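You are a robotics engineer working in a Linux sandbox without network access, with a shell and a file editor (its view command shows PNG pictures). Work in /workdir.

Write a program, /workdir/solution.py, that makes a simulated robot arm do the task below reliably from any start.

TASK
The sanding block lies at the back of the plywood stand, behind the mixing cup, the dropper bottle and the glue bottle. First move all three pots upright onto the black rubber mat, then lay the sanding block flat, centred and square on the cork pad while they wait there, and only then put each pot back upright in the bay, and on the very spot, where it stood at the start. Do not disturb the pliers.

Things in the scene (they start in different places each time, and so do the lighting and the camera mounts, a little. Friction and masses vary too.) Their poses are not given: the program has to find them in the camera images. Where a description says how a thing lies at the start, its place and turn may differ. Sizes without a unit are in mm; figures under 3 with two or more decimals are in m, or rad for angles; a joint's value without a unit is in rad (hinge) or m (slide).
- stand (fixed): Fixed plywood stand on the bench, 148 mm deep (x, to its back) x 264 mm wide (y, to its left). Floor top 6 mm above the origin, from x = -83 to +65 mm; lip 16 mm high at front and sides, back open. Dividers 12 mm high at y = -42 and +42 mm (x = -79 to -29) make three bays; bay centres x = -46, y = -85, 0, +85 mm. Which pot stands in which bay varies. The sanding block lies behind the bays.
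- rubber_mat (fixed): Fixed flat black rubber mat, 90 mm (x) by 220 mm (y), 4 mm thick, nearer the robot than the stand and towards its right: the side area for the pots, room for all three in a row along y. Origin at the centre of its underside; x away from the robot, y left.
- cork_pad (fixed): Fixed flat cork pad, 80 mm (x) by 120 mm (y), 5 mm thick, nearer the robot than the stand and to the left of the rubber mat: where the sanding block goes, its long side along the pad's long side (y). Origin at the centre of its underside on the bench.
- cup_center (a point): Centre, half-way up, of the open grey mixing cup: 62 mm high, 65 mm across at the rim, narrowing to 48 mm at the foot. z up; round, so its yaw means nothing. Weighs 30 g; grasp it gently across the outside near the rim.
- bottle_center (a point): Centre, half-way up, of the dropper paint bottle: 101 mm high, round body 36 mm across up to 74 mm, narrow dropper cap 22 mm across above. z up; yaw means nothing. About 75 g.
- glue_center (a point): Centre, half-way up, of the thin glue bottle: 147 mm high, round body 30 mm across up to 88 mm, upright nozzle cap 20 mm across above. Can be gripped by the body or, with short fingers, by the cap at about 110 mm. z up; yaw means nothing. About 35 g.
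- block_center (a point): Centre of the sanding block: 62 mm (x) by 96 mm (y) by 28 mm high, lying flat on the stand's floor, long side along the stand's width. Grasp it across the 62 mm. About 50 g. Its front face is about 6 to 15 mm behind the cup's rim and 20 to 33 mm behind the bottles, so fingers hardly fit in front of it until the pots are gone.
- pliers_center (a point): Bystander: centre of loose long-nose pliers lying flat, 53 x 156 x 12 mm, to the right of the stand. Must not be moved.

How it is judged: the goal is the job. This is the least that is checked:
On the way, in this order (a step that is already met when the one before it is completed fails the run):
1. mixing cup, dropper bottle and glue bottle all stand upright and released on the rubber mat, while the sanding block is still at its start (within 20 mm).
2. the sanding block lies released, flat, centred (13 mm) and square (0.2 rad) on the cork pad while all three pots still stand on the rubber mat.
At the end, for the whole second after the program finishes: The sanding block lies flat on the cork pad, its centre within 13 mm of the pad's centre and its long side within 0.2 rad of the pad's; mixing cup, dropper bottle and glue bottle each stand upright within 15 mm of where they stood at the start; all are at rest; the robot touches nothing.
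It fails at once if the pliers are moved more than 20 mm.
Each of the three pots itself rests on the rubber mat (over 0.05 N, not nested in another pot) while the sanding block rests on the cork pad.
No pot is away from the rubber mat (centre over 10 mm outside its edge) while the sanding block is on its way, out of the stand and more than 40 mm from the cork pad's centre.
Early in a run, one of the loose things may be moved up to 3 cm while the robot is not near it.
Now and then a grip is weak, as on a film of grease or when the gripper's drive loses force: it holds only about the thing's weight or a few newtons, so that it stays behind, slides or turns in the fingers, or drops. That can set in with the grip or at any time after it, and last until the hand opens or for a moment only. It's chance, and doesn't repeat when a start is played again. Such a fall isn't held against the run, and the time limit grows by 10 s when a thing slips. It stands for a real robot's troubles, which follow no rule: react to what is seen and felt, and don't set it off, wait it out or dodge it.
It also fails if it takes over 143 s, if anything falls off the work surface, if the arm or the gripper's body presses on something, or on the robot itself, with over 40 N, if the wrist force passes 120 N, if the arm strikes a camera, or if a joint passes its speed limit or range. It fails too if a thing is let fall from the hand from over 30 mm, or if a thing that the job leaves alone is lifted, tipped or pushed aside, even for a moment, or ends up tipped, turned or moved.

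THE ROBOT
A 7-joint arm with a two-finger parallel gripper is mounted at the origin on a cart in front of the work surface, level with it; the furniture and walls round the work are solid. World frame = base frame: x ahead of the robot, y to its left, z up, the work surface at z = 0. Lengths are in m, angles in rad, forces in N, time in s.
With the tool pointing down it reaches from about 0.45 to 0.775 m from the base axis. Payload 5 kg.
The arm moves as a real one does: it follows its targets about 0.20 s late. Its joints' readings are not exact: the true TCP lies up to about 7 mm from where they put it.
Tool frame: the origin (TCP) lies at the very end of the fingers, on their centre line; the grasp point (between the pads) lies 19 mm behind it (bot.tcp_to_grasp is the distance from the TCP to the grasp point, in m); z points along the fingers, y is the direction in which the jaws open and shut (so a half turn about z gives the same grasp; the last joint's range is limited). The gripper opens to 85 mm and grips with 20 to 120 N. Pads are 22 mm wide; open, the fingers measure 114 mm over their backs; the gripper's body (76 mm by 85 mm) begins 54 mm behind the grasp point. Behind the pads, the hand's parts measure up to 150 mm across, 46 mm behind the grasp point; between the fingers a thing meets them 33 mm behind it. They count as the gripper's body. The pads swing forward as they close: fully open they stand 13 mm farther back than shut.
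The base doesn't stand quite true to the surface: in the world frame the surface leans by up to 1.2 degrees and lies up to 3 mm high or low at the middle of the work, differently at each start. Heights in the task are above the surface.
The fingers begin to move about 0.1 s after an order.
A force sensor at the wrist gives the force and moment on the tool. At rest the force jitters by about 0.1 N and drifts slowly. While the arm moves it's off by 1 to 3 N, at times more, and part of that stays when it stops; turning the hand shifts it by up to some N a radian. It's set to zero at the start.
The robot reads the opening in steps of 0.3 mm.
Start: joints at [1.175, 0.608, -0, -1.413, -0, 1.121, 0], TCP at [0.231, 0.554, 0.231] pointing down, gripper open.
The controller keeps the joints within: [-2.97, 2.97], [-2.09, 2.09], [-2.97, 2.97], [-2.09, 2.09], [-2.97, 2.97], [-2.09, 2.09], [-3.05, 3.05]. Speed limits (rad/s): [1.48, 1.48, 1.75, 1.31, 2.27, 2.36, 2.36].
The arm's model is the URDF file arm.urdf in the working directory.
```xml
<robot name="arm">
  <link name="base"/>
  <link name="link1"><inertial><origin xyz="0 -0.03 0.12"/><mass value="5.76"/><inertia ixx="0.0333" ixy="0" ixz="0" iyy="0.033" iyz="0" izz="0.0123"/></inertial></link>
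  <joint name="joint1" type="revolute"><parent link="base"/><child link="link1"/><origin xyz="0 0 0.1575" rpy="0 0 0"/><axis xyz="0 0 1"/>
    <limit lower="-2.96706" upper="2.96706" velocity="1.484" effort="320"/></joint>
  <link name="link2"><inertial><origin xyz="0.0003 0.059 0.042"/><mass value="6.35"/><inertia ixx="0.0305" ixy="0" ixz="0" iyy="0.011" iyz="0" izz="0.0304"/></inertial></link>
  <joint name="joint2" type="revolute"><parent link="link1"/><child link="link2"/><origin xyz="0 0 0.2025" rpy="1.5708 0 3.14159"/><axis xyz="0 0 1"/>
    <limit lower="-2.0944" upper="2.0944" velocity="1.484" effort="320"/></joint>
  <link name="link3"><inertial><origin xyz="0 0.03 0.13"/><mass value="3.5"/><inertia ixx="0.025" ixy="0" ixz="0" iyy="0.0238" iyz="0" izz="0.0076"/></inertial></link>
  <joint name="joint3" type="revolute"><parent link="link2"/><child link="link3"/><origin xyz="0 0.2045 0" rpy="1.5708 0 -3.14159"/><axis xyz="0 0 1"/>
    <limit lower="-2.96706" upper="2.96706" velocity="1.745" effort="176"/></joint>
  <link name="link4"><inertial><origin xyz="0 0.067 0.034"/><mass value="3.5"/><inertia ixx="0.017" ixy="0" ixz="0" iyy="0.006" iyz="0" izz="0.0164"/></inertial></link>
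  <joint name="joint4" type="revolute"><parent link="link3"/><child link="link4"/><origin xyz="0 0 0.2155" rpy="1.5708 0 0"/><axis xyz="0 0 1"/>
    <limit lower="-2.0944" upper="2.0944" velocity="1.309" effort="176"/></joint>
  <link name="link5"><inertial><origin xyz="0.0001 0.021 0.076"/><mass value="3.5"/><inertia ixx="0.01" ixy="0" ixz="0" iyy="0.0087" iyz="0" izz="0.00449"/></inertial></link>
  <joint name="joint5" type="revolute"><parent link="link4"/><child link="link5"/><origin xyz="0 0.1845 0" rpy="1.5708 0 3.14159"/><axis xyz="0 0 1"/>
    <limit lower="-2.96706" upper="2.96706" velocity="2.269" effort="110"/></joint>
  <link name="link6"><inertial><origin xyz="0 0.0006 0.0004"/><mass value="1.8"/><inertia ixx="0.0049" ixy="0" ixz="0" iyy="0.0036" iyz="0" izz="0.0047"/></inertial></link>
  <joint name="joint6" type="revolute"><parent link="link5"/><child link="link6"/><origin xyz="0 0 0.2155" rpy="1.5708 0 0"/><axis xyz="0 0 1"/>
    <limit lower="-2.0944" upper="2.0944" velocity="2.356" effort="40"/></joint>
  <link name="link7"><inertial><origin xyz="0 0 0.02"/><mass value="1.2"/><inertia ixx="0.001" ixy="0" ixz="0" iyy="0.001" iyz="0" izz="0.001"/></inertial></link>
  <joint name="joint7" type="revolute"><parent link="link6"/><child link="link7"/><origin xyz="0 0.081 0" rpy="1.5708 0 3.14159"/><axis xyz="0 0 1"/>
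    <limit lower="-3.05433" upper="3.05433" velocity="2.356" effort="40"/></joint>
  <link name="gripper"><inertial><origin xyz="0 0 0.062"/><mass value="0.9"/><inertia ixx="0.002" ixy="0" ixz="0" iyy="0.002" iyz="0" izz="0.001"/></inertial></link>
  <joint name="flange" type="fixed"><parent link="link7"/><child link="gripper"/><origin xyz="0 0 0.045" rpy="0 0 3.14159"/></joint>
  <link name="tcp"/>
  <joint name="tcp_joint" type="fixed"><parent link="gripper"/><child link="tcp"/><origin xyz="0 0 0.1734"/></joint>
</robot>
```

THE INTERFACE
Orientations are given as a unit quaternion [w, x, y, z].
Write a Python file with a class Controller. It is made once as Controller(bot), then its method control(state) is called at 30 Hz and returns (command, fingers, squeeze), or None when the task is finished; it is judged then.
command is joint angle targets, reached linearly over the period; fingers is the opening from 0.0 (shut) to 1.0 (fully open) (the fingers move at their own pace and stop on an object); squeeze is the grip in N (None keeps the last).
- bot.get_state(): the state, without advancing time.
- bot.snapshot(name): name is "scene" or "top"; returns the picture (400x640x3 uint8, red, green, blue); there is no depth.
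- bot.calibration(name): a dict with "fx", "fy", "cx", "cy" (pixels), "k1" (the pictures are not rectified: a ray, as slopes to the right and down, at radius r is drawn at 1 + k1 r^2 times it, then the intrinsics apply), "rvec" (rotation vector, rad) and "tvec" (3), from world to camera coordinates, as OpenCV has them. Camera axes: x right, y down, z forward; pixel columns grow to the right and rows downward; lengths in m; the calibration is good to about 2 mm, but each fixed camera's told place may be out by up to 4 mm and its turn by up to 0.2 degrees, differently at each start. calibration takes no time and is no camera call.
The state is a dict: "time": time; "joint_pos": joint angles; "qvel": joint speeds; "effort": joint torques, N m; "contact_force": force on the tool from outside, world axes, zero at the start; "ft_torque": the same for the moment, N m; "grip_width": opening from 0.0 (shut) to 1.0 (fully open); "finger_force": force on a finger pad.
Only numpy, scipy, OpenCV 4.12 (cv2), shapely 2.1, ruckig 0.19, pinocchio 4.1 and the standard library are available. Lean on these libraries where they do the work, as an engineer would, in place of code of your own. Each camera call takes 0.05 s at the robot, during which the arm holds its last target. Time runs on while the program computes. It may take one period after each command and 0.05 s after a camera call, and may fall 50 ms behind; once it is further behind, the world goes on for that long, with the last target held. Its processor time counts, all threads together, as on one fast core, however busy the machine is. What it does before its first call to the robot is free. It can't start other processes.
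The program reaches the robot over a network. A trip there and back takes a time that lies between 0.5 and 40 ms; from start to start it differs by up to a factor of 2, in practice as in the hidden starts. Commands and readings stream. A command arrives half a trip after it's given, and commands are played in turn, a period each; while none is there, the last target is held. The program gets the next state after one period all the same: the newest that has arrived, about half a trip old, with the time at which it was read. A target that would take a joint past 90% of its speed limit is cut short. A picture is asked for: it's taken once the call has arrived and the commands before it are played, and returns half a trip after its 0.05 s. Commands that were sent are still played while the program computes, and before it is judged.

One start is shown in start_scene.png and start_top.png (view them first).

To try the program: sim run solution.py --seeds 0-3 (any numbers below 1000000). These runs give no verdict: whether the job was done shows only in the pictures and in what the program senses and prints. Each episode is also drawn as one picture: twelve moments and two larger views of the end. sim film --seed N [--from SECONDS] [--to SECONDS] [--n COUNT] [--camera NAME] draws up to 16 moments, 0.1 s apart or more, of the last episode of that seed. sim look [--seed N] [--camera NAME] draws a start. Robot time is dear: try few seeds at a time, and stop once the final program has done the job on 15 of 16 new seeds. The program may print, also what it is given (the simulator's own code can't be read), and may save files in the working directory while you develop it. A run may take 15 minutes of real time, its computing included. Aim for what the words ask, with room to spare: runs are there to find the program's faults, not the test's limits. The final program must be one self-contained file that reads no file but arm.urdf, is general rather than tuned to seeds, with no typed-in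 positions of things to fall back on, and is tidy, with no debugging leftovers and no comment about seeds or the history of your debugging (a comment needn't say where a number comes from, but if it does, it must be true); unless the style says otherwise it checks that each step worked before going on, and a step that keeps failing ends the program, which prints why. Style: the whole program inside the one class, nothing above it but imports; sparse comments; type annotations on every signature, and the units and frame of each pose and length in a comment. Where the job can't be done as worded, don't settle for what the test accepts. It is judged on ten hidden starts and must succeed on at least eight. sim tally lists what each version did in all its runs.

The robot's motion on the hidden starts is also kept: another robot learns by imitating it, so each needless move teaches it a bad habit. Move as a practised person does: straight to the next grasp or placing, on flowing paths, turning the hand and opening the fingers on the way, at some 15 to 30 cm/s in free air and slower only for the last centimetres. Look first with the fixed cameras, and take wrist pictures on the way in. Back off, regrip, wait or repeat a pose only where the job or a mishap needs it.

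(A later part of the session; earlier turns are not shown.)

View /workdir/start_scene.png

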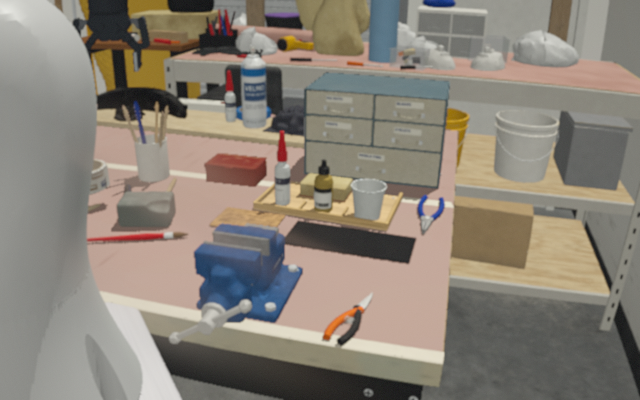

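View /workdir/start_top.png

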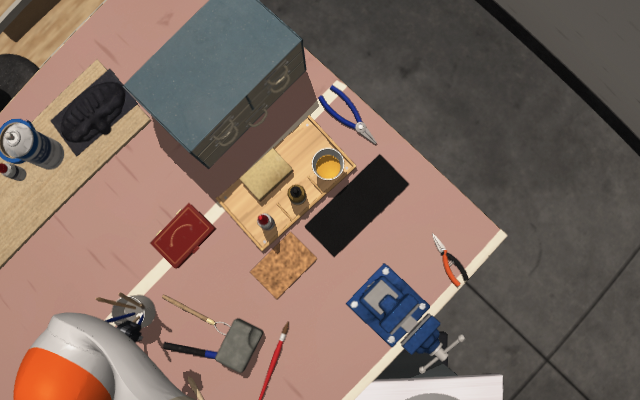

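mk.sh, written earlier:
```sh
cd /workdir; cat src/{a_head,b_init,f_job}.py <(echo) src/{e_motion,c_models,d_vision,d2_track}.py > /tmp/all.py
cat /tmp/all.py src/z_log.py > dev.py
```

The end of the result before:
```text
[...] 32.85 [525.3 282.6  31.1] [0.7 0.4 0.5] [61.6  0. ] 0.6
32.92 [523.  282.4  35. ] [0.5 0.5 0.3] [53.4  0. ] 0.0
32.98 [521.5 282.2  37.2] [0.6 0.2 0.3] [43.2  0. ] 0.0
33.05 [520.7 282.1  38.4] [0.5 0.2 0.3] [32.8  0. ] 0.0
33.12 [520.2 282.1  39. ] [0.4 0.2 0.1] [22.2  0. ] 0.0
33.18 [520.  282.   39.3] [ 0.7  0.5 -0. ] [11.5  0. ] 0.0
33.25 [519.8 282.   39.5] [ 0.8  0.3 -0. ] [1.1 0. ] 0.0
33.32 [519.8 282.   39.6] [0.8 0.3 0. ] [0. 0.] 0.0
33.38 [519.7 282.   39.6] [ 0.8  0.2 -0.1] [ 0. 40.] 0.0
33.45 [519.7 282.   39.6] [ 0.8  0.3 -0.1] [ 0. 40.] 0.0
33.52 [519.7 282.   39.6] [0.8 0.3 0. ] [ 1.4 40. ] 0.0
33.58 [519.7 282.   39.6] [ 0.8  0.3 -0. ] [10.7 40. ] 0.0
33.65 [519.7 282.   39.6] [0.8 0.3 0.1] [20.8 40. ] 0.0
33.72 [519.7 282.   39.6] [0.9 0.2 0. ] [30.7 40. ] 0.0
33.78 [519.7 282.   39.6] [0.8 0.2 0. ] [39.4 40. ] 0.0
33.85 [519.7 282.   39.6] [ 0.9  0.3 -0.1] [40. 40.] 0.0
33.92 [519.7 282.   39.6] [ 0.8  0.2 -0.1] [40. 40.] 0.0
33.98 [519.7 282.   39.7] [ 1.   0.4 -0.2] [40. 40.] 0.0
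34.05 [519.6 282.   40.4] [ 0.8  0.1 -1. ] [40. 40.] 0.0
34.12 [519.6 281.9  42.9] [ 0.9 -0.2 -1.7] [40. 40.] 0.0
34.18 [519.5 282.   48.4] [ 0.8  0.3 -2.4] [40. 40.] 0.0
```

```bash
cd /workdir; echo "grep -v 'print(\"DBG' /tmp/all.py | sed -e :a -e '/^\n*\$/{\$d;N;ba' -e '}' > solution.py" >> mk.sh; bash mk.sh; wc solution.py; awk 'length>110' solution.py; sed -n 1,500p solution.py
```

```bash
cd /workdir; sleep 1; sed -n '500,$p' solution.py | head -c 29900
```

```text
 1130  7219 63889 solution.py
            level = body.pose * self._pose((0, 0, 0), np.pi * (self._angle(body.pose, self.stand.pose) > np.pi / 2))
            if tick > 3 and abs(gaps[-2] - gaps[-1]) < 0.0005 and self.state["finger_force"] > self.SQUEEZE / 2:
                    own.append(np.c_[e[:, :2], (e[:, 5] + y * e[:, 0] - x * e[:, 1]) * (body not in self.pots)])
        slides = np.array(list(product(np.arange(-0.016, 0.0161, 0.002), [0], np.arange(-0.002, 0.04, 0.002))))
from collections import deque
from collections.abc import Callable, Generator, Iterator, Sequence
from dataclasses import dataclass, field, replace
from itertools import product

import cv2
import numpy as np
import pinocchio as pin
from scipy.linalg import block_diag
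from scipy.ndimage import gaussian_filter1d
from scipy.stats import theilslopes


class Controller:
    """Parks the pots on the mat, lays the block on the cork pad and puts the pots back.

    Lengths are in m, angles in rad, forces in N and times in s. Poses, points and directions
    are in the bench frame unless a comment says otherwise: that is the world frame, levelled
    so that the work surface is z = 0.
    """

    Command = tuple[np.ndarray, float, float]  # joint targets (rad), opening (0..1), grip (N)
    Steps = Generator[None, None, None]
    Terrain = Callable[[np.ndarray], np.ndarray]  # bench points (m) to the height there (m)

    class Failure(Exception):
        """Ends the program."""

    class Mishap(Exception):
        """Ends one attempt at a step."""

    @dataclass(eq=False)
    class Body:
        name: str
        parts: list[tuple[np.ndarray, str]]  # convex parts: corners (m, body frame), colour
        size: tuple[float, float, float] = (0.0, 0.0, 0.0)  # m, along the body's axes
        grip_height: float = 0.0  # m, of the TCP above the underside
        grip_width: float = 0.0  # m, between the pads
        face: np.ndarray | None = None  # corners (m, body frame) of what to match from above
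        pose: pin.SE3 = field(default_factory=pin.SE3.Identity)  # m, bench; centre of underside

    @dataclass(eq=False)
    class View:
        lens: dict  # intrinsics (px)
        pose: pin.SE3  # m, the camera in the bench frame
        first: np.ndarray | None = None
        image: np.ndarray | None = None
        gradients: np.ndarray | None = None  # structure tensor: xx, xy, yy

    PERIOD = 1 / 30  # s
    STROKE = 0.085  # m, full opening
    SPEED = 0.28  # m/s, of the TCP in free air
    ACCELERATION = 0.9  # m/s^2
    CREEP = 0.02  # m/s, when about to touch
    LEAD = 0.09  # s, by which the targets run ahead to offset the arm's lag
    BUMP = 7.0  # N, sudden change of wrist force that means a contact
    SQUEEZE = 20.0  # N
    EDGE_CONTRAST = 12.0  # grey levels per pixel that count as half an edge
    FAINT = 0.34  # outline match below which a thing counts as not there
    USUAL_ERROR = (0.0, 0.006, 0.003)  # m, bench axes: the TCP error measured on average
    ATTEMPTS = 5
    # The tool frame within a level frame: pointing down, jaws along x.
    DOWN = pin.SE3(np.array([[0.0, 1, 0], [1, 0, 0], [0, 0, -1]]), np.zeros(3))

    def __init__(self, bot: object) -> None:
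        cv2.setNumThreads(1)
        self.bot = bot
        self.model = pin.buildModelFromUrdf("arm.urdf")
        self.data = self.model.createData()
        self.tcp_frame = self.model.getFrameId("tcp")
        self._build_bodies()
        self.views = {name: self._camera(name) for name in ("top", "scene")}
        self.base = pin.SE3.Identity()  # m, the robot's base in the bench frame
        self.tcp_error = np.array(self.USUAL_ERROR)  # m, bench axes: true TCP less the joints' TCP
        self.tcp_covariance = np.eye(3) * 0.003 ** 2  # m^2, of that estimate
        self.state: dict = {}
        self.joints = np.zeros(7)  # rad, the last target
        self.opening = self.STROKE  # m, as ordered
        self.forces: deque[np.ndarray] = deque(maxlen=6)
        self.trail: deque[np.ndarray] = deque(maxlen=5)  # rad, the latest measured joints
        self.free_force = 0.0  # N, the upward wrist force on the last move through free air
        self.sighted = False
        self.heading = 0.0  # rad, the stand's yaw in the bench frame
        self.cabinet = np.zeros((0, 3))  # m, bench: corners of the room it takes up
        self.lookout = np.zeros(3)  # m, bench: a TCP place that leaves the cameras a free view
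        self.grip = pin.SE3.Identity()  # m, the held body in the tool frame
        self.homes: dict[Controller.Body, pin.SE3] = {}  # m, bench: where things stood at first
        self.slots: dict[Controller.Body, pin.SE3] = {}  # m, bench: the pots' places on the mat
        self.goals: dict[Controller.Body, pin.SE3] = {}  # m, bench: where things belong by now
        self.releases: dict[Controller.Body, tuple] = {}  # jaw direction, TCP error (m); bench
        self.dips: dict[Controller.Body, float] = {}  # m, felt less expected height on the mat
        self.strays: set[Controller.Body] = set()  # found again after a mishap
        self.lost: list[Controller.Body] = []
        self.script = self._job()

    def control(self, state: dict) -> Command | None:
        self.state = state
        self.forces.append(np.array(state["contact_force"]))
        self.trail.append(np.array(state["joint_pos"]))
        try:
            next(self.script)
        except StopIteration:
            return None
        except self.Failure as failure:
            print(f"Stopped: {failure}")
            return None
        return self.joints.copy(), self.opening / self.STROKE, self.SQUEEZE

    # Choice of grasp

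    def _opening_for(self, body: Body) -> float:
        # m, between the pads on the way to and from the body
        if self._lean(body.pose) > 0.6:
            return min(body.size[0] + 0.022, self.STROKE)
        return min(body.grip_width + 0.032, self.STROKE)

    def _grasps(self, body: Body) -> Iterator[pin.SE3]:
        """TCP poses (m, bench) that grasp the body, the handiest first."""
        if body is self.block:
            options = [body.pose * self._pose((0, y, body.grip_height)) * self.DOWN
                       for y in (0, 0.015, -0.015, 0.03, -0.03)]
            # Close before the cabinet, the hand leans away from it; see _squared.
            level = body.pose * self._pose((0, 0, 0), np.pi * (self._angle(body.pose, self.stand.pose) > np.pi / 2))
            for lean in (0.0, 0.08, 0.14, 0.2):
                shift = np.array([-0.003, 0, 0.008 - 0.038 * lean])  # m, block frame
                options.append(level * pin.SE3(pin.rpy.rpyToMatrix(0.0, -lean, 0.0), shift) * self.DOWN)
        elif self._lean(body.pose) < 0.6:
            options = [body.pose * self._pose((0, 0, body.grip_height), yaw) * self.DOWN
                       for yaw in sorted(np.linspace(-1.5, 1.5, 13), key=abs)]
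        else:
            # A fallen pot is taken with the hand leaning over its top, to be swung upright.
            axis = body.pose.rotation[:, 2]
            jaws = np.cross((0, 0, 1), axis) / np.linalg.norm(axis[:2])
            options = []
            for depth, share, lean in product((0.015, 0.011, 0.007), (0.5, 0.6, 0.38), (0.8, 0.6, 0.45, 0.3)):
                ahead = np.cos(lean) * np.cross(jaws, axis) - np.sin(lean) * axis
                height = 0.012 + share * min(body.size[2], 0.11) - 0.012 * (body is self.dropper)
                options.append(pin.SE3(np.c_[np.cross(jaws, ahead), jaws, ahead],
                                       body.pose.translation + height * axis + depth * ahead))
        tool = self._tcp(self.joints)
        for option in options:
            yield from sorted((option, option * self._pose((0, 0, 0), np.pi)),
                              key=lambda pose: self._angle(tool, pose))

    def _squared(self, body: Body, grasp: pin.SE3) -> pin.SE3:
        """The TCP pose (m, bench) to close the fingers at. A hand that leans over the block
        straightens up about its knuckles, which draws the block forward."""
        if body is not self.block or abs(grasp.rotation[2, 1]) < 0.01:
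            return grasp
        x, y, _ = self._apply(grasp, np.array([0, 0, -0.065]))
        yaw = np.arctan2(grasp.rotation[1, 1], grasp.rotation[0, 1])
        return self._pose((x, y, body.pose.translation[2] + body.grip_height - 0.002), yaw) * self.DOWN

    def _grip_on(self, body: Body, tool: pin.SE3) -> pin.SE3:
        """The body in the tool frame (m), once the jaws at a TCP pose (m, bench) have centred it."""
        grip = self._squared(body, tool).actInv(body.pose)
        return pin.SE3(grip.rotation, grip.translation * (1, 0, 1))

    @staticmethod
    def _angle(a: pin.SE3, b: pin.SE3) -> float:
        # rad, between two poses in the same frame
        return float(np.linalg.norm(pin.log3(a.rotation.T @ b.rotation)))

    def _clear(self, tool: pin.SE3, hand: np.ndarray, height: Terrain) -> bool:
        # The tool pose is in the bench frame, the hand's points in the tool frame; m.
        points = self._apply(tool, hand)
        return bool((points[:, 2] > height(points) + 0.002).all())

    def _reach(self, joints: np.ndarray, goal: pin.SE3) -> np.ndarray | None:
        """The joint angles at a TCP pose (m, bench), if the arm gets there with room to spare."""
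        path = self._joint_path(self._line(self._tcp(joints), goal), joints)
        if path is None or path[:, 5].min() < 0.25:
            return None
        return path[-1] if (np.abs(path[-1]) < self.model.upperPositionLimit - 0.045).all() else None

    def _rooms(self, body: Body) -> Iterator[tuple[np.ndarray, Terrain]]:
        """The hand's points (m, tool frame) and the terrain, with less and less to spare."""
        hand = np.vstack([self._underside(gap) for gap in (body.grip_width, self._opening_for(body))])
        for margin, shortening in ((0.006, 0.0), (0.002, 0.0), (0.0, 0.005)):
            yield hand - (0, 0, shortening), self._terrain([body], margin)

    def _placing(self, body: Body, grip: pin.SE3, goal: pin.SE3, joints: np.ndarray,
                 room: tuple[np.ndarray, Terrain]) -> pin.SE3 | None:
        """The TCP pose that brings the body, held at `grip` (m, tool), to the goal (m, bench)."""
        yaws = np.linspace(0, 2 * np.pi, 2 if body is self.block else 24, endpoint=False)
        tool = self._tcp(joints)
        options = [goal * self._pose((0, 0, 0), yaw) * grip.inverse() for yaw in yaws]
        options.sort(key=lambda pose: self._angle(tool, pose))
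        # Close to the base, a slight outward lean keeps the elbow within its range.
        sideways = np.cross((0, 0, 1), goal.translation) / np.linalg.norm(goal.translation)
        options.append(self._shifted(options[0], np.r_[0, 0, 0.001, 0.04 * sideways]))
        return next((pose for pose in options
                     if self._clear(pose, *room) and self._reach(joints, pose) is not None), None)

    def _plan(self, body: Body) -> tuple[pin.SE3, pin.SE3]:
        """A TCP pose to grasp the body at and where to set the body down (both m, bench)."""
        for room in self._rooms(body):
            for grasp in self._grasps(body):
                joints = self._reach(self.joints, grasp) if self._clear(grasp, *room) else None
                if joints is None:
                    continue
                for goal in (self.goals[body], self.slots.get(body, self.goals[body])):
                    if self._placing(body, self._grip_on(body, grasp), goal, joints, room) is not None:
                        return grasp, goal
        raise self.Failure(f"the hand has no room to move the {body.name}")

    # The job

    def _misplaced(self) -> Body | None:
        """The next body to move: a fallen one, or else the first that is not where it belongs."""
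        if self.lost:
            raise self.Mishap(f"the {self.lost[0].name} is not where it was")
        for pot in self.pots:
            if self._lean(pot.pose) > 0.08:
                self.goals.setdefault(pot, self.slots[pot])
                return pot
        for body, goal in self.goals.items():
            offset = goal.actInv(body.pose)  # m, in the goal's frame
            tolerance = 0.015 if goal is self.slots.get(body) else 0.007
            if (np.linalg.norm(offset.translation[:2]) > tolerance
                    or body is self.block and abs(offset.rotation[0, 1]) > 0.1):
                return body
        return None

    def _approach(self, goal: pin.SE3, opening: float, creep: float = 0.0) -> Steps:
        # The TCP's goal in the bench frame, the fingers' opening and the slow last stretch; m.
        if (yield from self._follow(self._arch(goal, opening), opening, creep)) != "arrived":
            raise self.Mishap("the hand touched something")

    def _transfer(self, body: Body) -> Steps:
        """Takes the body to its goal. Returns early if the pictures call for another plan."""
        grasp, goal = self._plan(body)
        aim, opening = grasp.actInv(body.pose), self._opening_for(body)  # m; aim in the tool frame
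        if not self.sighted:
            above = self._pose((0, 0, body.size[2] - body.grip_height + 0.015)) * grasp
            yield from self._approach(above, opening)
            yield from self._settle(0.001)
            self._observe()
            self._sight_fingers()
            if self._misplaced() is not body:
                return
            grasp = body.pose * aim.inverse()
        squared = self._squared(body, grasp)
        creep = 0.025 if body in self.strays else 0.0 if squared is grasp else 0.008
        yield from self._approach(grasp, opening, creep)
        yield from self._settle(0.01)
        self._observe()
        moved = np.linalg.norm((grasp * aim).translation - body.pose.translation)
        if self._misplaced() is not body or moved > 0.005:
            return
        if squared is not grasp:
            yield from self._follow(self._line(self._tcp(self.joints), squared))
        yield from self._settle(0.002)
        self.grip = self._grip_on(body, self._tcp(self.joints))
        yield from self._close(body)
        yield from self._deliver(body, goal)

    def _close(self, body: Body) -> Steps:
        self.releases.pop(body, None)
        for _ in range(self.ATTEMPTS):
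            self.opening = 0.0
            yield from self._fingers_stop()
            if not 0.7 * body.grip_width < self._gap() < body.size[0] + 0.008:
                raise self.Mishap(f"the fingers missed the {body.name}")
            if self.state["finger_force"] > self.SQUEEZE / 2:
                return
            print(f"The grip on the {body.name} is weak: gripping again")
            self.opening = min(self._gap() + 0.02, self.STROKE)
            yield from self._fingers_stop()
        raise self.Failure(f"the grip on the {body.name} stays weak")

    def _fingers_stop(self) -> Steps:
        gaps: deque[float] = deque(maxlen=4)
        for tick in range(45):
            yield
            gaps.append(self._gap())
            if tick > 3 and abs(gaps[-2] - gaps[-1]) < 0.0005 and self.state["finger_force"] > self.SQUEEZE / 2:
                return
            if tick > 9 and abs(gaps[0] - gaps[-1]) < 0.0005:
                return

    def _deliver(self, body: Body, goal: pin.SE3) -> Steps:
        """Carries the held body to the goal (m, bench), sets it down by feel and lets go."""
        wary = body in self.strays
        self.strays.discard(body)
        for _ in range(self.ATTEMPTS):
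            options = (self._placing(body, self.grip, goal, self.joints, room) for room in self._rooms(body))
            tool = next((pose for pose in options if pose is not None), None)
            if tool is None:
                break
            tool = self._pose((0, 0, self._hover(body, goal, wary))) * tool
            body.pose = self._tcp(self.joints) * self.grip
            path = self._arch(tool, self._gap(), body, 0.025 if wary else 0.012)
            outcome = yield from self._follow(path, creep=0.002)
            if outcome == "slipped":
                yield from self._fingers_stop()
            self._check_held(body)
            if body is not self.block:
                self._sight_load(body)
            body.pose = self._tcp(self.joints) * self.grip
            miss = np.linalg.norm((body.pose.translation - goal.translation)[:2])
            if miss < 0.005 and self._lean(body.pose) < 0.08:
                break
            print(f"The {body.name} shifted in the fingers")
            wary = True
        yield from self._touch_down(body, -0.004 if wary else goal.translation[2] - 0.006)
        tool, gap = self._tcp(), self._gap()
        if body is not self.block and self._lean(body.pose) < 0.2:
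            body.pose = self._pose(body.pose.translation, self.heading)
            self.dips.pop(body, None)
            if not wary and goal is self.slots[body]:
                dip = (tool * self.grip).translation[2] - goal.translation[2]
                self.dips[body] = float(np.clip(dip, -0.005, 0.001))
            if not wary:
                self.releases[body] = (tool.rotation[:, 1].copy(), self.tcp_error)
        self._ground(body)
        self.opening = min(gap + 0.032, self.STROKE)
        yield
        self._observe()
        for _ in range(30):
            if self._gap() > gap + 0.002:
                return
            yield
        raise self.Failure("the fingers do not open")

    def _hover(self, body: Body, goal: pin.SE3, wary: bool) -> float:
        """The height (m) above the goal (m, bench) from which to feel for the surface."""
        if body is self.block:
            return 0.016 if wary else 0.002
        if wary:
            return 0.007
        if goal is self.slots[body]:
            return 0.0007 + max(self.dips.values(), default=0.0)
        return 0.0005 - self.dips.get(body, -0.003)

    def _check_held(self, body: Body) -> None:
        if self._gap() < 0.012:
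            self.lost.append(body)
            raise self.Mishap(f"the {body.name} slipped out of the fingers")

    def _touch_down(self, body: Body, lowest: float) -> Steps:
        """Lowers the held body until it bears on something, at most to `lowest` (m, bench z)."""
        start, sunk = self._tcp(self.joints), 0.0  # m, bench
        while self.forces[-1][2] < self.free_force + 2.0:
            self._check_held(body)
            sunk += (0.007 if sunk < 0.01 else 0.012) * self.PERIOD
            joints = self._inverse(self._pose((0, 0, -sunk)) * start, self.joints)
            if joints is None or sunk > (start * self.grip).translation[2] - lowest:
                break
            self.joints = joints
            yield
        self.joints = np.array(self.state["joint_pos"])

    def _rise(self, height: float) -> Steps:
        """Lifts the TCP straight up to the height (m, bench)."""
        tool = self._tcp(self.joints)
        rise = max(height - tool.translation[2], 0.005)
        yield from self._follow(self._line(tool, self._pose((0, 0, rise)) * tool))

    def _recover(self) -> Steps:
        """Takes the hand out of the cameras' way and finds everything again."""
        if self.opening == 0:
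            self.opening = min(self._gap() + 0.04, self.STROKE)
            yield from self._fingers_stop()
        tool = self._tcp(self.joints)
        lookout = min((self._pose(self.lookout, self.heading + yaw) * self.DOWN for yaw in (0, np.pi)),
                      key=lambda pose: (self._reach(self.joints, pose) is None, self._angle(tool, pose)))
        yield from self._follow(self._arch(lookout, self.opening, headroom=0.13))
        for _ in range(6):
            yield
        self._observe()
        for body in self.lost[:]:
            self._seek(body)

    def _achieve(self, last: bool) -> Steps:
        """Moves things until each is at its goal."""
        reason = ""
        for _ in range(self.ATTEMPTS + 1):
            try:
                body = self._misplaced()
                if body:
                    reason = f"the {body.name} does not end up where it belongs"
                    yield from self._transfer(body)
                if body and last and not self._misplaced():
                    yield from self._rise(body.pose.translation[2] + body.size[2] + 0.03)
                    yield from self._settle(0.005)
                    self._observe()
                if not self._misplaced():
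                    return
            except self.Mishap as mishap:
                reason = str(mishap)
                print(f"Looking again: {reason}")
                yield from self._recover()
        raise self.Failure(f"{reason}, after {self.ATTEMPTS} more attempts")

    def _job(self) -> Steps:
        self.joints = np.array(self.state["joint_pos"])
        self._survey()
        self.lookout = self._tcp().translation.copy()
        # Out from right to left and back from left to right: so no pot has to pass over another.
        pots = sorted(self.pots, key=lambda pot: self.stand.pose.actInv(pot.pose).translation[1])
        right, left = (min(0.099 - pot.size[0] / 2, 0.076) for pot in pots[::2])  # m, mat frame
        for pot, y in zip(pots, np.linspace(-right, left, 3)):
            place = self._apply(self.mat.pose, np.array([0, y, self.mat.size[2]]))
            self.slots[pot] = self._pose(place, self.heading)
        moves = [*self.slots.items(),
                 (self.block, self.cork.pose * self._pose((0, 0, self.cork.size[2]))),
                 *((pot, self.homes[pot]) for pot in pots[::-1])]
        for count, (body, goal) in enumerate(moves, 1):
            self.goals.pop(body, None)
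            self.goals[body] = goal
            yield from self._achieve(count == len(moves))
        print("Done: the block is on the cork pad and the pots are back in their places")

    # Motion

    def _tcp(self, joints: np.ndarray | None = None) -> pin.SE3:
        """The TCP's pose (m, bench) at the given joint angles, or else at the measured ones."""
        joints = np.array(self.state["joint_pos"] if joints is None else joints)
        pin.framesForwardKinematics(self.model, self.data, joints)
        return self._pose(self.tcp_error) * self.base * self.data.oMf[self.tcp_frame]

    def _inverse(self, goal: pin.SE3, joints: np.ndarray) -> np.ndarray | None:
        """Joint angles near the given ones for a TCP pose (m, bench), with the elbow kept up."""
        joints = joints.copy()
        for step in range(30):
            error = pin.log6(self._tcp(joints).actInv(goal)).vector
            if step and np.linalg.norm(error) < 5e-5:
                return joints if (np.abs(joints) < self.model.upperPositionLimit - 0.025).all() else None
            jacobian = pin.computeFrameJacobian(self.model, self.data, joints, self.tcp_frame)
            pull = -min(3 * np.linalg.norm(error), 0.5) * joints * np.eye(7)[2]
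            change = pull + jacobian.T @ np.linalg.solve(jacobian @ jacobian.T + 1e-5 * np.eye(6),
                                                         error - jacobian @ pull)
            joints += change / max(1.0, np.abs(change).max() / 0.4)
        return None

    def _gap(self) -> float:
        # m, between the pads
        return float(np.clip(self.state["grip_width"], 0, 1) * self.STROKE)

    @staticmethod
    def _setback(gap: float) -> float:
        """How far (m) the fingertips stand behind the TCP at an opening (m)."""
        return 0.0568 - float(np.sqrt(0.057 ** 2 - (gap / 2 - 0.0055) ** 2))

    def _underside(self, gap: float) -> np.ndarray:
        """Points (m, tool frame) on the hand's leading faces at an opening (m)."""
        half, tip = gap / 2, -self._setback(gap)
        faces = [(0.011, half, half + 0.009, tip), (0.012, half, half + 0.015, tip - 0.02),
                 (0.014, half, half + 0.022, tip - 0.038), (0.015, 0.0, half + 0.028, -0.052),
                 (0.015, half + 0.02, half + 0.033, -0.065),
                 (0.038, 0.0, 0.043, -0.073), (0.02, 0.043, 0.066, -0.073),
                 (0.04, 0.0, 0.03, -0.12), (0.053, 0.0, 0.04, -0.17), (0.075, 0.0, 0.06, -0.26)]
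        return np.array([(x, side * y, z) for width, near, far, z in faces for side in (-1, 1)
                         for x in np.linspace(-width, width, min(2 + int(width / 0.01), 5))
                         for y in np.linspace(near, far, 2 + int((far - near) / 0.02))])

    def _terrain(self, without: Sequence[Body | None], margin: float) -> Terrain:
        """A function giving the height (m) of what lies within margin (m) of bench points."""
        cell, count = 0.002, 400
        corner = self.stand.pose.translation[:2] - cell * count / 2
        box = self._box  # m, stand frame: floor, front lip, side lips, dividers
        stand = [box(0.148, 0.264, 0, 0.006, -0.009), box(0.004, 0.264, 0, 0.016, -0.081)]
        for side in (-1, 1):
            stand += [box(0.148, 0.004, 0, 0.016, -0.009, side * 0.13),
                      box(0.05, 0.004, 0, 0.018, -0.054, side * 0.042)]
        # Room left for the tools before the work and to its left.
        stand += [box(0.4, 1.2, 0, 0.14, -0.5), box(1.2, 0.4, 0, 0.06, 0, 0.44)]
        solids = [self.cabinet] + [self._apply(self.stand.pose, corners) for corners in stand]
        solids += [self._apply(b.pose, corners) for b in (self.mat, self.cork, *self.loose)
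                   if b not in without for corners, _ in b.parts]
        heights = np.zeros((count, count), np.float32)
        for points in sorted(solids, key=lambda p: p[:, 2].max()):
            cells = ((points[:, :2] - corner) / cell).round().astype(np.int32)
            cv2.fillConvexPoly(heights, cv2.convexHull(cells), points[:, 2].max())
        width = 2 * round(margin / cell) + 1
        heights = cv2.dilate(heights, cv2.getStructuringElement(cv2.MORPH_ELLIPSE, (width, width)))

        def height(points: np.ndarray) -> np.ndarray:
            cells = np.clip(((points[..., :2] - corner) / cell).round().astype(int), 0, count - 1)
            return heights[cells[..., 1], cells[..., 0]]
        return height

    def _arch(self, goal: pin.SE3, opening: float, load: Body | None = None,
              headroom: float = 0.012) -> list[pin.SE3]:
        """TCP poses (m, bench) along the shortest clear arch to the goal; lengths in m."""
        start = self._tcp(self.joints)
        u = np.linspace(0, 1, 81)
        basis = np.array([c * u ** i * (1 - u) ** (5 - i) for i, c in enumerate((1, 5, 10, 10, 5, 1))])
        share = basis[3:].sum(0)
        twist = np.r_[goal.translation - start.translation, pin.log3(goal.rotation @ start.rotation.T)]
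        poses = [self._shifted(start, s * twist) for s in share]
        leaving, arriving = self._underside(self._gap()), self._underside(opening)
        if load:
            held = [self._apply(start.actInv(load.pose), corners) for corners, _ in load.parts]
            leaving = arriving = np.vstack([leaving, *held])
        height = self._terrain([load], 0.006)
        need = np.full(len(u), -1.0)  # m, rise above the straight line
        for points, stretch in ((leaving, u < 0.75), (arriving, u > 0.3)):
            placed = np.array([self._apply(pose, points) for pose in poses])
```

```text
            placed = np.array([self._apply(pose, points) for pose in poses])
            need[stretch] = np.maximum(need, (height(placed) - placed[..., 2]).max(1))[stretch]
        span = np.linalg.norm(twist[:2]) + 0.1 * np.linalg.norm(twist[3:])
        from_end = span * np.minimum(share, 1 - share)
        need = np.minimum(need + np.minimum(from_end / 0.012, 1) * headroom, 10 * from_end - 1e-6)
        rises = np.array(list(product(np.arange(min(span / 2, 0.015), 0.25, 0.005), repeat=2)))
        z0, z1 = start.translation[2], goal.translation[2]
        line = z0 + share * (z1 - z0)
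        curves = rises @ np.array([0.7 * basis[1] + basis[2], 0.7 * basis[4] + basis[3]])
        cost = np.hypot(np.diff(line + curves), span * np.diff(share)).sum(1)
        cost += 100 * np.maximum(need - curves, 0).max(1)
        return [self._pose((0, 0, rise)) * pose for rise, pose in zip(curves[cost.argmin()], poses)]

    def _joint_path(self, path: Sequence[pin.SE3], joints: np.ndarray) -> np.ndarray | None:
        """Joint angles along TCP poses (m, bench), or None if they leave the arm's reach."""
        rows = []
        for pose in path:
            joints = self._inverse(pose, joints)
            if joints is None:
                return None
            rows.append(joints)
        return np.array(rows)

    @staticmethod
    def _line(start: pin.SE3, goal: pin.SE3) -> list[pin.SE3]:
        # Poses in m, bench frame.
        twist = np.r_[goal.translation - start.translation, pin.log3(goal.rotation @ start.rotation.T)]
        return [Controller._shifted(start, share * twist) for share in np.linspace(0, 1, 25)]

    def _schedule(self, path: Sequence[pin.SE3], creep: float) -> np.ndarray:
        """Joint targets, one per period, along TCP poses (m, bench); slow for the last `creep` m."""
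        joints = self._joint_path(path, self.joints)
        if joints is None:
            raise self.Failure("the path leaves the arm's reach")
        moves = np.array([np.r_[b.translation - a.translation, 0.15 * pin.log3(b.rotation @ a.rotation.T)]
                          for a, b in zip(path, path[1:])])
        steps = np.linalg.norm(moves, axis=1) + 1e-9
        marks = np.r_[0, np.cumsum(steps)]
        bend = np.linalg.norm(np.diff(moves / steps[:, None], axis=0), axis=1) / steps[1:]
        pace = (np.abs(np.diff(joints, axis=0)) / self.model.velocityLimit).max(1) / (steps + 1e-4)
        s = np.linspace(0, marks[-1], 300)
        limit = np.min([np.minimum(self.CREEP + 8 * np.maximum(s[::-1] - creep, 0), self.SPEED),
                        np.sqrt(self.ACCELERATION / np.interp(s, marks, np.r_[0, bend, 0] + 1e-6)),
                        0.65 / np.interp(s, marks[1:], pace + 1e-6)], axis=0)
        limit[[0, -1]] = 0
        speed = np.sqrt((limit ** 2 + 2 * self.ACCELERATION * np.abs(s - s[:, None])).min(1))
        times = np.r_[0, np.cumsum(2 * np.diff(s) / (speed[1:] + speed[:-1]))]
        ticks = np.arange(0, times[-1] + 2 * self.PERIOD, self.PERIOD)
        travelled = gaussian_filter1d(np.interp(ticks, times, s), 1.2, mode="nearest")
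        travelled = np.maximum.accumulate(travelled + self.LEAD * np.gradient(travelled, self.PERIOD))
        travelled[-1] = marks[-1]
        return np.array([np.interp(travelled, marks, column) for column in joints.T]).T

    def _follow(self, path: Sequence[pin.SE3], opening: float | None = None,
                creep: float = 0.0) -> Generator[None, None, str]:
        """Moves along TCP poses (m, bench), going to `opening` (m) on the way; tells how it ended."""
        targets, lifts = self._schedule(path, creep), []
        gap, force = self._gap(), self.state["finger_force"]
        for tick, target in enumerate(targets):
            self.joints = target
            if opening is not None and tick > 0.4 * len(targets):
                self.opening = opening
            yield
            lifts.append(self.forces[-1][2])
            self.free_force = float(np.median(lifts))
            if self.opening == 0 and (self._gap() < gap - 0.004 or self.state["finger_force"] < force - 12):
                return "slipped"
            if tick > 12 and self._bumped():
                yield from self._back_off()
                return "bumped"
        return "arrived"

    def _bumped(self) -> bool:
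        return bool(np.linalg.norm(self.forces[-1] - self.forces[0]) > self.BUMP)

    def _back_off(self) -> Steps:
        """Returns to where the arm was just before a contact."""
        self.joints = self.trail[0]
        for _ in range(10):
            yield

    def _settle(self, tolerance: float) -> Steps:
        """Lets the arm come within the tolerance (m) of its target."""
        for _ in range(15):
            if self._bumped():
                yield from self._back_off()
                raise self.Mishap("the hand touched something")
            if np.linalg.norm(self._tcp().translation - self._tcp(self.joints).translation) < tolerance:
                return
            yield

    # Shapes

    @staticmethod
    def _box(depth: float, width: float, low: float, high: float,
             x: float = 0.0, y: float = 0.0) -> np.ndarray:
        # All in m, body frame; the box is centred on (x, y).
        return np.array(list(product((x - depth / 2, x + depth / 2),
                                     (y - width / 2, y + width / 2), (low, high))))

    @staticmethod
    def _lathe(*rings: tuple[float, float]) -> np.ndarray:
        # Rings are (height, radius) in m about the body's z axis.
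        turn = np.linspace(0, 2 * np.pi, 24, endpoint=False)
        return np.vstack([np.c_[r * np.cos(turn), r * np.sin(turn), np.full(24, z)]
                          for z, r in rings])

    @staticmethod
    def _pose(position: Sequence[float], yaw: float = 0.0) -> pin.SE3:
        # A level pose: position in m, yaw in rad, in the caller's frame.
        return pin.SE3(pin.rpy.rpyToMatrix(0.0, 0.0, float(yaw)), np.array(position, float))

    @staticmethod
    def _apply(pose: pin.SE3, points: np.ndarray) -> np.ndarray:
        # Takes points (m) from the pose's own frame to its parent frame.
        return points @ pose.rotation.T + pose.translation

    @staticmethod
    def _shifted(pose: pin.SE3, twist: np.ndarray) -> pin.SE3:
        # The twist is a shift (m) and a turn (rad) about the pose's origin, in bench axes.
        return pin.SE3(pin.exp3(twist[3:]) @ pose.rotation, pose.translation + twist[:3])

    def _build_bodies(self) -> None:
        # All sizes in m, each in its body's frame.
        box, lathe, body = self._box, self._lathe, self.Body
        floor, lip = box(0.148, 0.264, 0, 0.006, x=-0.009), box(0.004, 0.264, 0, 0.016, x=-0.081)
        self.stand = body("stand", [(np.vstack([floor, lip]), "wood")], (0.148, 0.264, 0.006))
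        self.mat = body("rubber mat", [(box(0.09, 0.22, 0, 0.004), "dark")], (0.09, 0.22, 0.004))
        self.cork = body("cork pad", [(box(0.08, 0.12, 0, 0.005), "wood")], (0.08, 0.12, 0.005))
        self.block = body("sanding block", [(box(0.062, 0.096, 0, 0.028), "wood")],
                          (0.062, 0.096, 0.028), 0.008, 0.062, box(0.06, 0.093, 0.026, 0.027))
        self.cup = body("mixing cup", [(lathe((0, 0.0235), (0.06, 0.0305)), "grey"),
                                       (lathe((0.061, 0.0322), (0.064, 0.0322)), "grey")],
                        (0.065, 0.065, 0.062), 0.034, 0.064)
        self.dropper = body("dropper bottle", [
            (lathe((0, 0.0175), (0.066, 0.0175), (0.073, 0.012)), "ochre"),
            (lathe((0.074, 0.01), (0.088, 0.01)), "dark"),
            (lathe((0.088, 0.005), (0.101, 0.0035)), "dark")], (0.036, 0.036, 0.101), 0.056, 0.036)
        self.glue = body("glue bottle", [
            (lathe((0, 0.015), (0.078, 0.015), (0.083, 0.011)), "grey"),
            (lathe((0.09, 0.0095), (0.103, 0.0095), (0.147, 0.0035)), "red")],
            (0.03, 0.03, 0.147), 0.102, 0.02)
        self.pots = [self.cup, self.dropper, self.glue]
        self.loose = [*self.pots, self.block]

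    # Vision

    def _camera(self, name: str) -> View:
        lens = self.bot.calibration(name)
        world_to_camera = pin.SE3(pin.exp3(np.array(lens["rvec"])), np.array(lens["tvec"]))
        return self.View(lens, world_to_camera.inverse())

    def _snap(self, *names: str) -> None:
        for name in names:
            view = self.views[name]
            view.image = self.bot.snapshot(name).astype(np.float32)
            levels = 130 * cv2.log(view.image + 30)  # edges count the same in shadow
            gx, gy = (cv2.Sobel(levels, -1, i, 1 - i, scale=0.125) for i in (1, 0))
            view.gradients = cv2.merge([cv2.transform(g, np.ones((1, 3)))
                                        for g in (gx * gx, gx * gy, gy * gy)])

    @staticmethod
    def _project(view: View, points: np.ndarray) -> np.ndarray:
        # Bench points (m) to pixels.
        lens, rays = view.lens, (points - view.pose.translation) @ view.pose.rotation
        slopes = rays[..., :2] / rays[..., 2:]
        radial = np.minimum((slopes ** 2).sum(-1, keepdims=True), 1.0)
        return slopes * (1 + lens["k1"] * radial) * (lens["fx"], lens["fy"]) + (lens["cx"], lens["cy"])

    @staticmethod
    def _sample(image: np.ndarray, pixels: np.ndarray, mode: int = cv2.INTER_LINEAR) -> np.ndarray:
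        return cv2.remap(image, np.ascontiguousarray(pixels, np.float32), None, mode)

    @staticmethod
    def _colours(image: np.ndarray) -> dict[str, np.ndarray]:
        """How well each pixel matches each colour name, from 0 to 1."""
        def ramp(value: np.ndarray, none: float, full: float) -> np.ndarray:
            return np.clip((value - none) / (full - none), 0, 1)

        r, g, b = cv2.split(image + 8)
        redness, yellowness = (r - g) / (r + g), (g - b) / (g + b)
        red = ramp(redness, 0.25, 0.38)
        dark = ramp(r, 110, 75)
        return {"red": red, "dark": dark,
                "grey": ramp(np.abs(redness + yellowness), 0.14, 0.08) * ramp(g, 60, 95),
                "wood": ramp(yellowness - 0.4 * redness, 0.04, 0.09),
                "ochre": np.maximum(ramp(yellowness, 0.15, 0.25) * ramp(g, 175, 140), dark / 3)}

    def _silhouettes(self, view: View, body: Body) -> list[tuple[np.ndarray, np.ndarray]]:
        """Each part's outline, as bench points (m) and as pixels."""
        outlines = []
        for corners, _ in body.parts:
            points = self._apply(body.pose, corners)
            pixels = self._project(view, points)
            order = cv2.convexHull(pixels.astype(np.float32), returnPoints=False).ravel()
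            outlines.append((points[order], pixels[order]))
        return outlines

    def _contour(self, view: View, body: Body,
                 others: Sequence[Body]) -> tuple[np.ndarray, np.ndarray]:
        """Bench points (m) along the body's unhidden outline, and their image normals."""
        if body.face is not None and view is self.views["top"]:
            body = replace(body, parts=[(body.face, "")])
        own = self._silhouettes(view, body)
        foreign = [s for other in others if other.name != body.name
                   for s in self._silhouettes(view, other)]
        eye, found = view.pose.translation, []
        for (corners, pixels), (_, colour) in zip(own, body.parts):
            sides = np.roll(pixels, -1, 0) - pixels
            lengths = np.linalg.norm(sides, axis=1)
            marks = np.r_[0, np.cumsum(lengths)]
            along = np.interp(np.arange(0.7, marks[-1], 1.5), marks, np.arange(len(marks)))
            i = along.astype(int)
            points = corners[i] + (along - i)[:, None] * (np.roll(corners, -1, 0) - corners)[i]
            hidden = np.zeros(view.image.shape[:2], np.uint8)
            for (_, outline), (_, shade) in zip(own, body.parts):
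                if shade == colour and outline is not pixels:
                    cv2.fillConvexPoly(hidden, outline.round().astype(np.int32), 1)
                    cv2.polylines(hidden, [outline.round().astype(np.int32)], True, 0, 3)
            distance = np.linalg.norm(corners.mean(0) - eye)
            for group, border in ((own, 1), (foreign, 4)):
                for front, outline in group:
                    if np.linalg.norm(front.mean(0) - eye) < distance:
                        polygon = outline.round().astype(np.int32)
                        cv2.fillConvexPoly(hidden, polygon, 1)
                        cv2.polylines(hidden, [polygon], True, 1, border)
            seen = self._sample(hidden, self._project(view, points)[None])[0] == 0
            found.append(np.c_[points, sides[i, ::-1] * (1, -1) / lengths[i, None]][seen])
        found = np.vstack(found)
        return found[:, :3], found[:, 3:]

    def _flow(self, view: View, points: np.ndarray, pivot: np.ndarray) -> np.ndarray:
        """Pixel motion of bench points (m) per unit twist about the pivot: 6 x points x 2."""
        moves = [np.broadcast_to(axis, points.shape) for axis in np.eye(3)]
        moves += [np.cross(axis, points - pivot) for axis in np.eye(3)]
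        return (self._project(view, points + 1e-4 * np.array(moves))
                - self._project(view, points)) / 1e-4

    def _edge_offsets(self, view: View, points: np.ndarray,
                      normals: np.ndarray) -> tuple[np.ndarray, np.ndarray]:
        """Offset (px) from each contour point to the nearest image edge, and its strength."""
        steps = np.arange(-3.0, 3.01, 0.125)
        pixels = self._project(view, points)[:, None] + steps[:, None] * normals[:, None]
        slope = np.linalg.norm(gaussian_filter1d(self._sample(view.image, pixels, cv2.INTER_CUBIC),
                                                 4, axis=1, order=1, mode="nearest"), axis=2) * 8
        peaks = slope * (slope >= np.roll(slope, 1, 1)) * (slope >= np.roll(slope, -1, 1))
        strength = peaks / (peaks + self.EDGE_CONTRAST) * np.exp(-steps ** 2 / 8)
        return steps[strength.argmax(1)], strength.max(1)

    @staticmethod
    def _solve(rows: np.ndarray, offsets: np.ndarray, strength: np.ndarray,
               spread: np.ndarray, mean: np.ndarray | float = 0.0) -> np.ndarray:
        """Robust least squares on edge offsets (px), with a Gaussian prior."""
        x = np.zeros(rows.shape[1])
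        for scale in (2.0, 1.0, 0.6, 0.6):
            weighted = rows.T * (strength / (1 + ((offsets - rows @ x) / scale) ** 2))
            x = np.linalg.solve(weighted @ rows + np.diag(spread ** -2.0),
                                weighted @ offsets + mean / spread ** 2)
        return x

    def _match(self, body: Body, views: Sequence[View], others: Sequence[Body],
               twists: np.ndarray) -> np.ndarray:
        """Mean edge strength (0..1) along the outline after each twist (m, rad; bench axes)."""
        total, count = np.zeros(len(twists)), 10
        for view in views:
            points, normals = self._contour(view, body, others)
            if len(points):
                flow = self._flow(view, points, body.pose.translation).astype(np.float32)
                pixels = np.tensordot(twists.astype(np.float32), flow, 1)
                pixels += self._project(view, points).astype(np.float32)
                xx, xy, yy = cv2.split(self._sample(view.gradients, pixels))
                nx, ny = normals.T.astype(np.float32)
                across = np.sqrt(np.maximum((xx - yy) * (nx * nx - ny * ny) + xy * (4 * nx * ny), 0))
                total += (across / (across + self.EDGE_CONTRAST)).sum(1)
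                count += len(points)
        return total / count

    def _fit(self, body: Body, views: Sequence[View], others: Sequence[Body],
             reach: float, swing: float = 0.0) -> float:
        """Slides the body by up to reach (m) and swing (rad) onto its edges; returns the match."""
        shifts = np.linspace(-reach, reach, 2 * round(reach / 0.002) + 1)
        turns = np.linspace(-swing, swing, 2 * round(swing / 0.04) + 1)
        twists = np.array([(x, y, 0, 0, 0, a) for x, y, a in product(shifts, shifts, turns)])
        body.pose = self._shifted(body.pose, twists[self._match(body, views, others, twists).argmax()])
        return self._polish(body, views, others, [0.004, 0.004, 0, 0, 0, 0.1 * bool(swing)])

    def _polish(self, body: Body, views: Sequence[View], others: Sequence[Body],
                freedom: Sequence[float]) -> float:
        """Sub-pixel fit, by twists of about `freedom` (m, rad; bench axes); returns the match."""
        spread = np.array(freedom) + 1e-9
        for _ in range(2):
            edges = np.vstack([self._edges(v, body, others, body.pose.translation) for v in views])
            body.pose = self._shifted(body.pose, self._solve(edges[:, :6], *edges[:, 6:].T, spread))
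        return float(self._match(body, views, others, np.zeros((1, 6)))[0])

    def _edges(self, view: View, body: Body, others: Sequence[Body], pivot: np.ndarray) -> np.ndarray:
        """Per contour point: px per unit twist about the pivot (m, bench), offset, strength."""
        points, normals = self._contour(view, body, others)
        if not len(points):
            return np.zeros((0, 8))
        rows = (self._flow(view, points, pivot) * normals).sum(-1).T
        return np.column_stack([rows, *self._edge_offsets(view, points, normals)])

    def _find_flats(self) -> None:
        """Finds the mat, the stand and the cork pad as coloured rectangles within reach."""
        cell, half = 0.005, 0.42  # m; grid step and half side of the searched square
        top = self.views["top"]
        colours = self._colours(top.image)
        steps = np.arange(-half, half, cell)
        grid = np.stack(np.broadcast_arrays(steps[:, None], steps, 0.0), -1)
        middle = np.r_[top.pose.translation[:2], 0.005]
        radius = np.linalg.norm((grid + middle)[..., :2], axis=-1)
        reachable = ((radius > 0.4) & (radius < 0.8)).astype(np.float32)
        pixels = self._project(top, grid + middle)
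        for body in (self.mat, self.stand, self.cork):
            colour = colours[body.parts[0][1]]
            plan = cv2.merge([self._sample(colour, pixels), reachable])
            inner = np.round(np.array(body.size[1::-1]) / cell).astype(int)
            offset = body.parts[0][0][:, 0].max() - body.size[0] / 2  # m, origin to middle
            best = 0.0
            for yaw in np.arctan2(middle[1], middle[0]) + np.arange(-1.5, 1.5, 0.06):
                turn = cv2.getRotationMatrix2D((half / cell, half / cell), -np.degrees(yaw), 1)
                turned, allowed = cv2.split(cv2.warpAffine(plan, turn, plan.shape[:2]))
                inside, around = (cv2.boxFilter(turned, -1, tuple(size.tolist()), normalize=False)
                                  for size in (inner, inner + 6))
                score = allowed * (inside / inner.prod()
                                   - (around - inside) / ((inner + 6).prod() - inner.prod()))
                if score.max() > best:
                    best = score.max()
                    centre = grid.reshape(-1, 3)[score.argmax()] - (offset, 0, 0)
                    body.pose = self._pose(middle * (1, 1, 0), yaw) * self._pose(centre)
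            if best < 0.25:
                raise self.Failure(f"the {body.name} is not to be seen")
            self._fit(body, [top], [], 0.006, 0.04)
            cv2.fillConvexPoly(colour, self._silhouettes(top, body)[0][1].astype(np.int32), 0)

    def _likeness(self, view: View, colours: dict[str, np.ndarray], body: Body,
                  places: np.ndarray) -> np.ndarray:
        """How well the body's colours stand out with its origin at each place (m, bench)."""
        pixels = self._project(view, places)
        outlines = self._silhouettes(view, body)
        anchor = self._project(view, body.pose.translation)
        corners = np.vstack([outline for _, outline in outlines] + [anchor]) - anchor
        low = np.floor(corners.min(0)).astype(int) - 4
        size = np.ceil(corners.max(0)).astype(int) + 5 - low
        labels = np.zeros(size[::-1], np.uint8)
        names = sorted({colour for _, colour in body.parts})
        depths = [np.linalg.norm(points.mean(0) - view.pose.translation) for points, _ in outlines]
        for i in np.argsort(depths)[::-1]:
            polygon = (outlines[i][1] - anchor - low).round().astype(np.int32)
            cv2.fillConvexPoly(labels, polygon, 1 + names.index(body.parts[i][1]))
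        start = np.maximum(pixels.min(0).astype(int) + low, 0)
        end = pixels.max(0).astype(int) + low + size
        score = 0.0
        for label, name in enumerate(names, 1):
            inside = (labels == label).astype(np.float32)
            around = cv2.dilate(inside, np.ones((7, 7))) - inside
            kernel = inside / (inside.sum() + 1) - around / (around.sum() + 1)
            crop = colours[name][start[1]:end[1], start[0]:end[0]]
            score = score + cv2.filter2D(crop, -1, kernel, anchor=tuple((-low).tolist()))
        return self._sample(score, (pixels - start)[None])[0] / len(names)

    def _level(self, shift: np.ndarray) -> None:
        """Makes the two cameras agree, which also yields the surface's height and lean."""
        bodies = [self.mat, *self.loose]
        pivot = self._pose((self.mat.pose.translation + self.stand.pose.translation) / 2)
        views = list(self.views.values())
        # Unknowns (m, rad): a twist of the surface, one per camera, then x, y and yaw per body.
        spread = np.r_[1e-9, 1e-9, 0.002, 0.01, 0.01, 1e-9,
                       np.tile([0.003] * 3 + [0.002] * 3, 2), np.tile([0.01, 0.01, 0.05], len(bodies))]
        total = np.zeros(len(spread))
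        total[12:18] = shift
        for _ in range(3):
            blocks = []
            for k, view in enumerate(views):
                edges = [self._edges(view, b, self._screens(), pivot.translation) for b in bodies]
                own = []
                for body, e in zip(bodies, edges):
                    x, y, _ = body.pose.translation - pivot.translation
                    own.append(np.c_[e[:, :2], (e[:, 5] + y * e[:, 0] - x * e[:, 1]) * (body not in self.pots)])
                e = np.vstack(edges)
                blocks.append(np.c_[e[:, :6], e[:, :6] * (1 - k), e[:, :6] * k, block_diag(*own), e[:, 6:]])
            rows = np.vstack(blocks)
            x = self._solve(rows[:, :-2], rows[:, -2], 0.4 * rows[:, -1], spread, -total)
            total += x
            self.base = pivot * self._shifted(pivot, x[:6]).inverse() * self.base
            for view, twist in zip(views, x[6:18].reshape(2, 6)):
                view.pose = pivot * self._shifted(pivot, x[:6] + twist).inverse() * view.pose
            for body, (dx, dy, yaw) in zip(bodies, x[18:].reshape(-1, 3)):
                body.pose = self._shifted(body.pose, np.array([dx, dy, 0, 0, 0, yaw]))

    def _find_cabinet(self) -> None:
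        """Finds the front of the drawer cabinet behind the stand by its blue-green top."""
        top, height, handles = self.views["top"], 0.192, 0.019  # m; the handles stand proud
        xs, ys = np.arange(0.07, 0.28, 0.001), np.arange(-0.12, 0.03, 0.005)  # m, stand frame
        grid = self._apply(self.stand.pose, np.stack(np.broadcast_arrays(xs[:, None], ys, height), -1))
        r, g, b = cv2.split(self._sample(top.image, self._project(top, grid)))
        teal = (g > 1.02 * r) & (b > 0.97 * r) & (g > 45)
        fronts = xs[np.cumsum(0.5 - teal, axis=0).argmax(0)]
        slope, front = theilslopes(fronts, ys, method="joint")[:2]
        pose = self.stand.pose * self._pose((front - handles, 0, 0), -np.arctan(slope))
        self.cabinet = self._apply(pose, self._box(0.4, 0.8, 0, height + 0.01, x=0.2))

    def _survey(self) -> None:
        self._snap("top", "scene")
        self._find_flats()
        top, scene = self.views["top"], self.views["scene"]
        floor = self.stand.size[2]
        colours = [self._colours(view.image) for view in (top, scene)]
        bays = self._apply(self.stand.pose, np.array(list(product(  # m, stand frame
            np.arange(-0.075, -0.015, 0.002), np.arange(-0.12, 0.12, 0.002), [floor]))))
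        for pot in self.pots:
            pot.pose = self._pose(bays.mean(0))
            score = sum(self._likeness(v, c, pot, bays) for v, c in zip((top, scene), colours))
            pot.pose = self._pose(bays[score.argmax()])
            self._fit(pot, [top], [], 0.012)
        self.block.pose = self.stand.pose * self._pose((0.028, 0, floor))
        self._fit(self.block, [top], self.pots, 0.024, 0.12)
        group = self.Body("all", [(self._apply(b.pose, corners), colour)
                                  for b in (self.mat, *self.pots) for corners, colour in b.parts])
        shifts = np.array(list(product(np.arange(-0.016, 0.0161, 0.001), repeat=2)))
        twists = np.pad(shifts @ scene.pose.rotation[:, :2].T, ((0, 0), (0, 3)))
        twist = twists[self._match(group, [scene], [], twists).argmax()]
        scene.pose = self._shifted(scene.pose, -twist)
        self._level(twist)
        self._fit(self.cork, [top], [], 0.008, 0.04)
        self._fit(self.stand, [top, scene], self.loose, 0.01, 0.04)
        self._find_cabinet()
        top.first, scene.first = top.image, scene.image
        self.heading = pin.rpy.matrixToRpy(self.stand.pose.rotation)[2]
        for pot in self.pots:
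            pot.pose = self._pose(pot.pose.translation, self.heading)
        for body in self.loose:
            if self._match(body, self._views_of(body), self.loose, np.zeros((1, 6)))[0] < self.FAINT:
                raise self.Failure(f"the {body.name} is not to be seen in the stand")
            self.homes[body] = body.pose.copy()

    def _arm(self) -> Body:
        """The arm and hand as rough solids that hide things from the cameras."""
        tool, half = self._tcp(), self._gap() / 2
        tip = -self._setback(self._gap())
        hand = [self._lathe((-0.17, 0.04), (-0.073, 0.04)),  # m, tool frame
                self._lathe((-0.27, 0.06), (-0.17, 0.05))]
        for side in (-1, 1):
            hand += [self._box(0.022, 0.012, tip - 0.038, tip, y=side * (half + 0.006)),
                     self._box(0.034, 0.03, -0.1, tip - 0.038, y=side * (half + 0.013))]
        ball = self._lathe(*((np.sin(a), np.cos(a)) for a in np.linspace(-1.3, 1.3, 5)))
        shoulder, elbow, wrist = (self.data.oMi[i] for i in (2, 4, 6))
        forearm = (elbow.translation + wrist.translation) / 2 + 0.085 * ball
        links = [np.vstack([shoulder.translation + 0.1 * ball, elbow.translation + 0.1 * ball]),
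                 np.vstack([elbow.translation + 0.09 * ball, forearm]),
                 np.vstack([forearm, wrist.translation + 0.075 * ball,
                            self._apply(wrist, 0.045 * ball + (0, 0, -0.05))])]
        return self.Body("arm", [(p, "") for p in links + [self._apply(tool, p) for p in hand]])

    def _screens(self) -> list[Body]:
        """What on the bench can hide a thing from the cameras."""
        lip = self.Body("lip", [(self._box(0.004, 0.066, 0, 0.016, -0.081, y), "")
                                for y in (-0.099, -0.033, 0.033, 0.099)], pose=self.stand.pose)
        return [lip, *(body for body in self.loose if body not in self.lost)]

    def _learn_error(self, direction: np.ndarray, surplus: float) -> None:
        """Kalman update: the hand was seen `surplus` m further along a bench direction."""
        spread = self.tcp_covariance @ direction
        gain = spread / (direction @ spread + 0.001 ** 2)
        self.tcp_error = self.tcp_error + gain * surplus
        self.tcp_covariance -= np.outer(gain, spread)

    def _sight_fingers(self) -> None:
        """Measures the TCP's error across the scene camera's line of sight."""
        scene, tool, half = self.views["scene"], self._tcp(), self._gap() / 2
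        tip = -self._setback(self._gap())
        near = np.sign(tool.actInv(scene.pose).translation[1])
        fingers = self.Body("fingers", [  # m, tool frame: the far pad, the near finger's back
            (self._box(0.021, 0.001, tip - 0.038, tip - 0.001, y=-near * half), "dark"),
            (self._box(0.013, 0.003, tip - 0.038, tip - 0.0045, y=near * (half + 0.009)), "dark")],
            pose=tool)
        ray = tool.translation - scene.pose.translation
        across = np.array([np.cross(ray, (0, 0, 1)), np.cross(ray, np.cross(ray, (0, 0, 1)))])
        across /= np.linalg.norm(across, axis=1, keepdims=True)
        shifts = np.array(list(product(np.linspace(-0.014, 0.014, 29), repeat=2))) @ across
        twists = np.pad(shifts, ((0, 0), (0, 3)))
        darkness = {"dark": -np.log(scene.image[..., 1] + 30)}
        score = self._match(fingers, [scene], self.loose, twists)
        score += 0.5 * self._likeness(scene, darkness, fingers, tool.translation + shifts)
        fingers.pose = self._shifted(tool, twists[score.argmax()])
        match = self._polish(fingers, [scene], self.loose, [0.004] * 3 + [0] * 3)
        if match < 0.3:
            raise self.Mishap("the fingers are not to be seen")
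        for direction in across:
            self._learn_error(direction, direction @ (fingers.pose.translation - tool.translation))
        self.sighted = True

    def _views_of(self, body: Body) -> list[View]:
        # Clutter on the bench hides much of the low block from the scene camera.
        return [self.views["top"]] if body is self.block else list(self.views.values())

    @staticmethod
    def _lean(pose: pin.SE3) -> float:
        # rad, of the pose's z axis from the bench's
        return float(np.arccos(np.clip(pose.rotation[2, 2], -1, 1)))

    def _track(self, body: Body) -> None:
        """Updates a resting body from the latest pictures, or notes it as lost."""
        views, screens = self._views_of(body), [self._arm(), *self._screens()]
        counts = [len(self._contour(view, body, screens)[0]) for view in view
```

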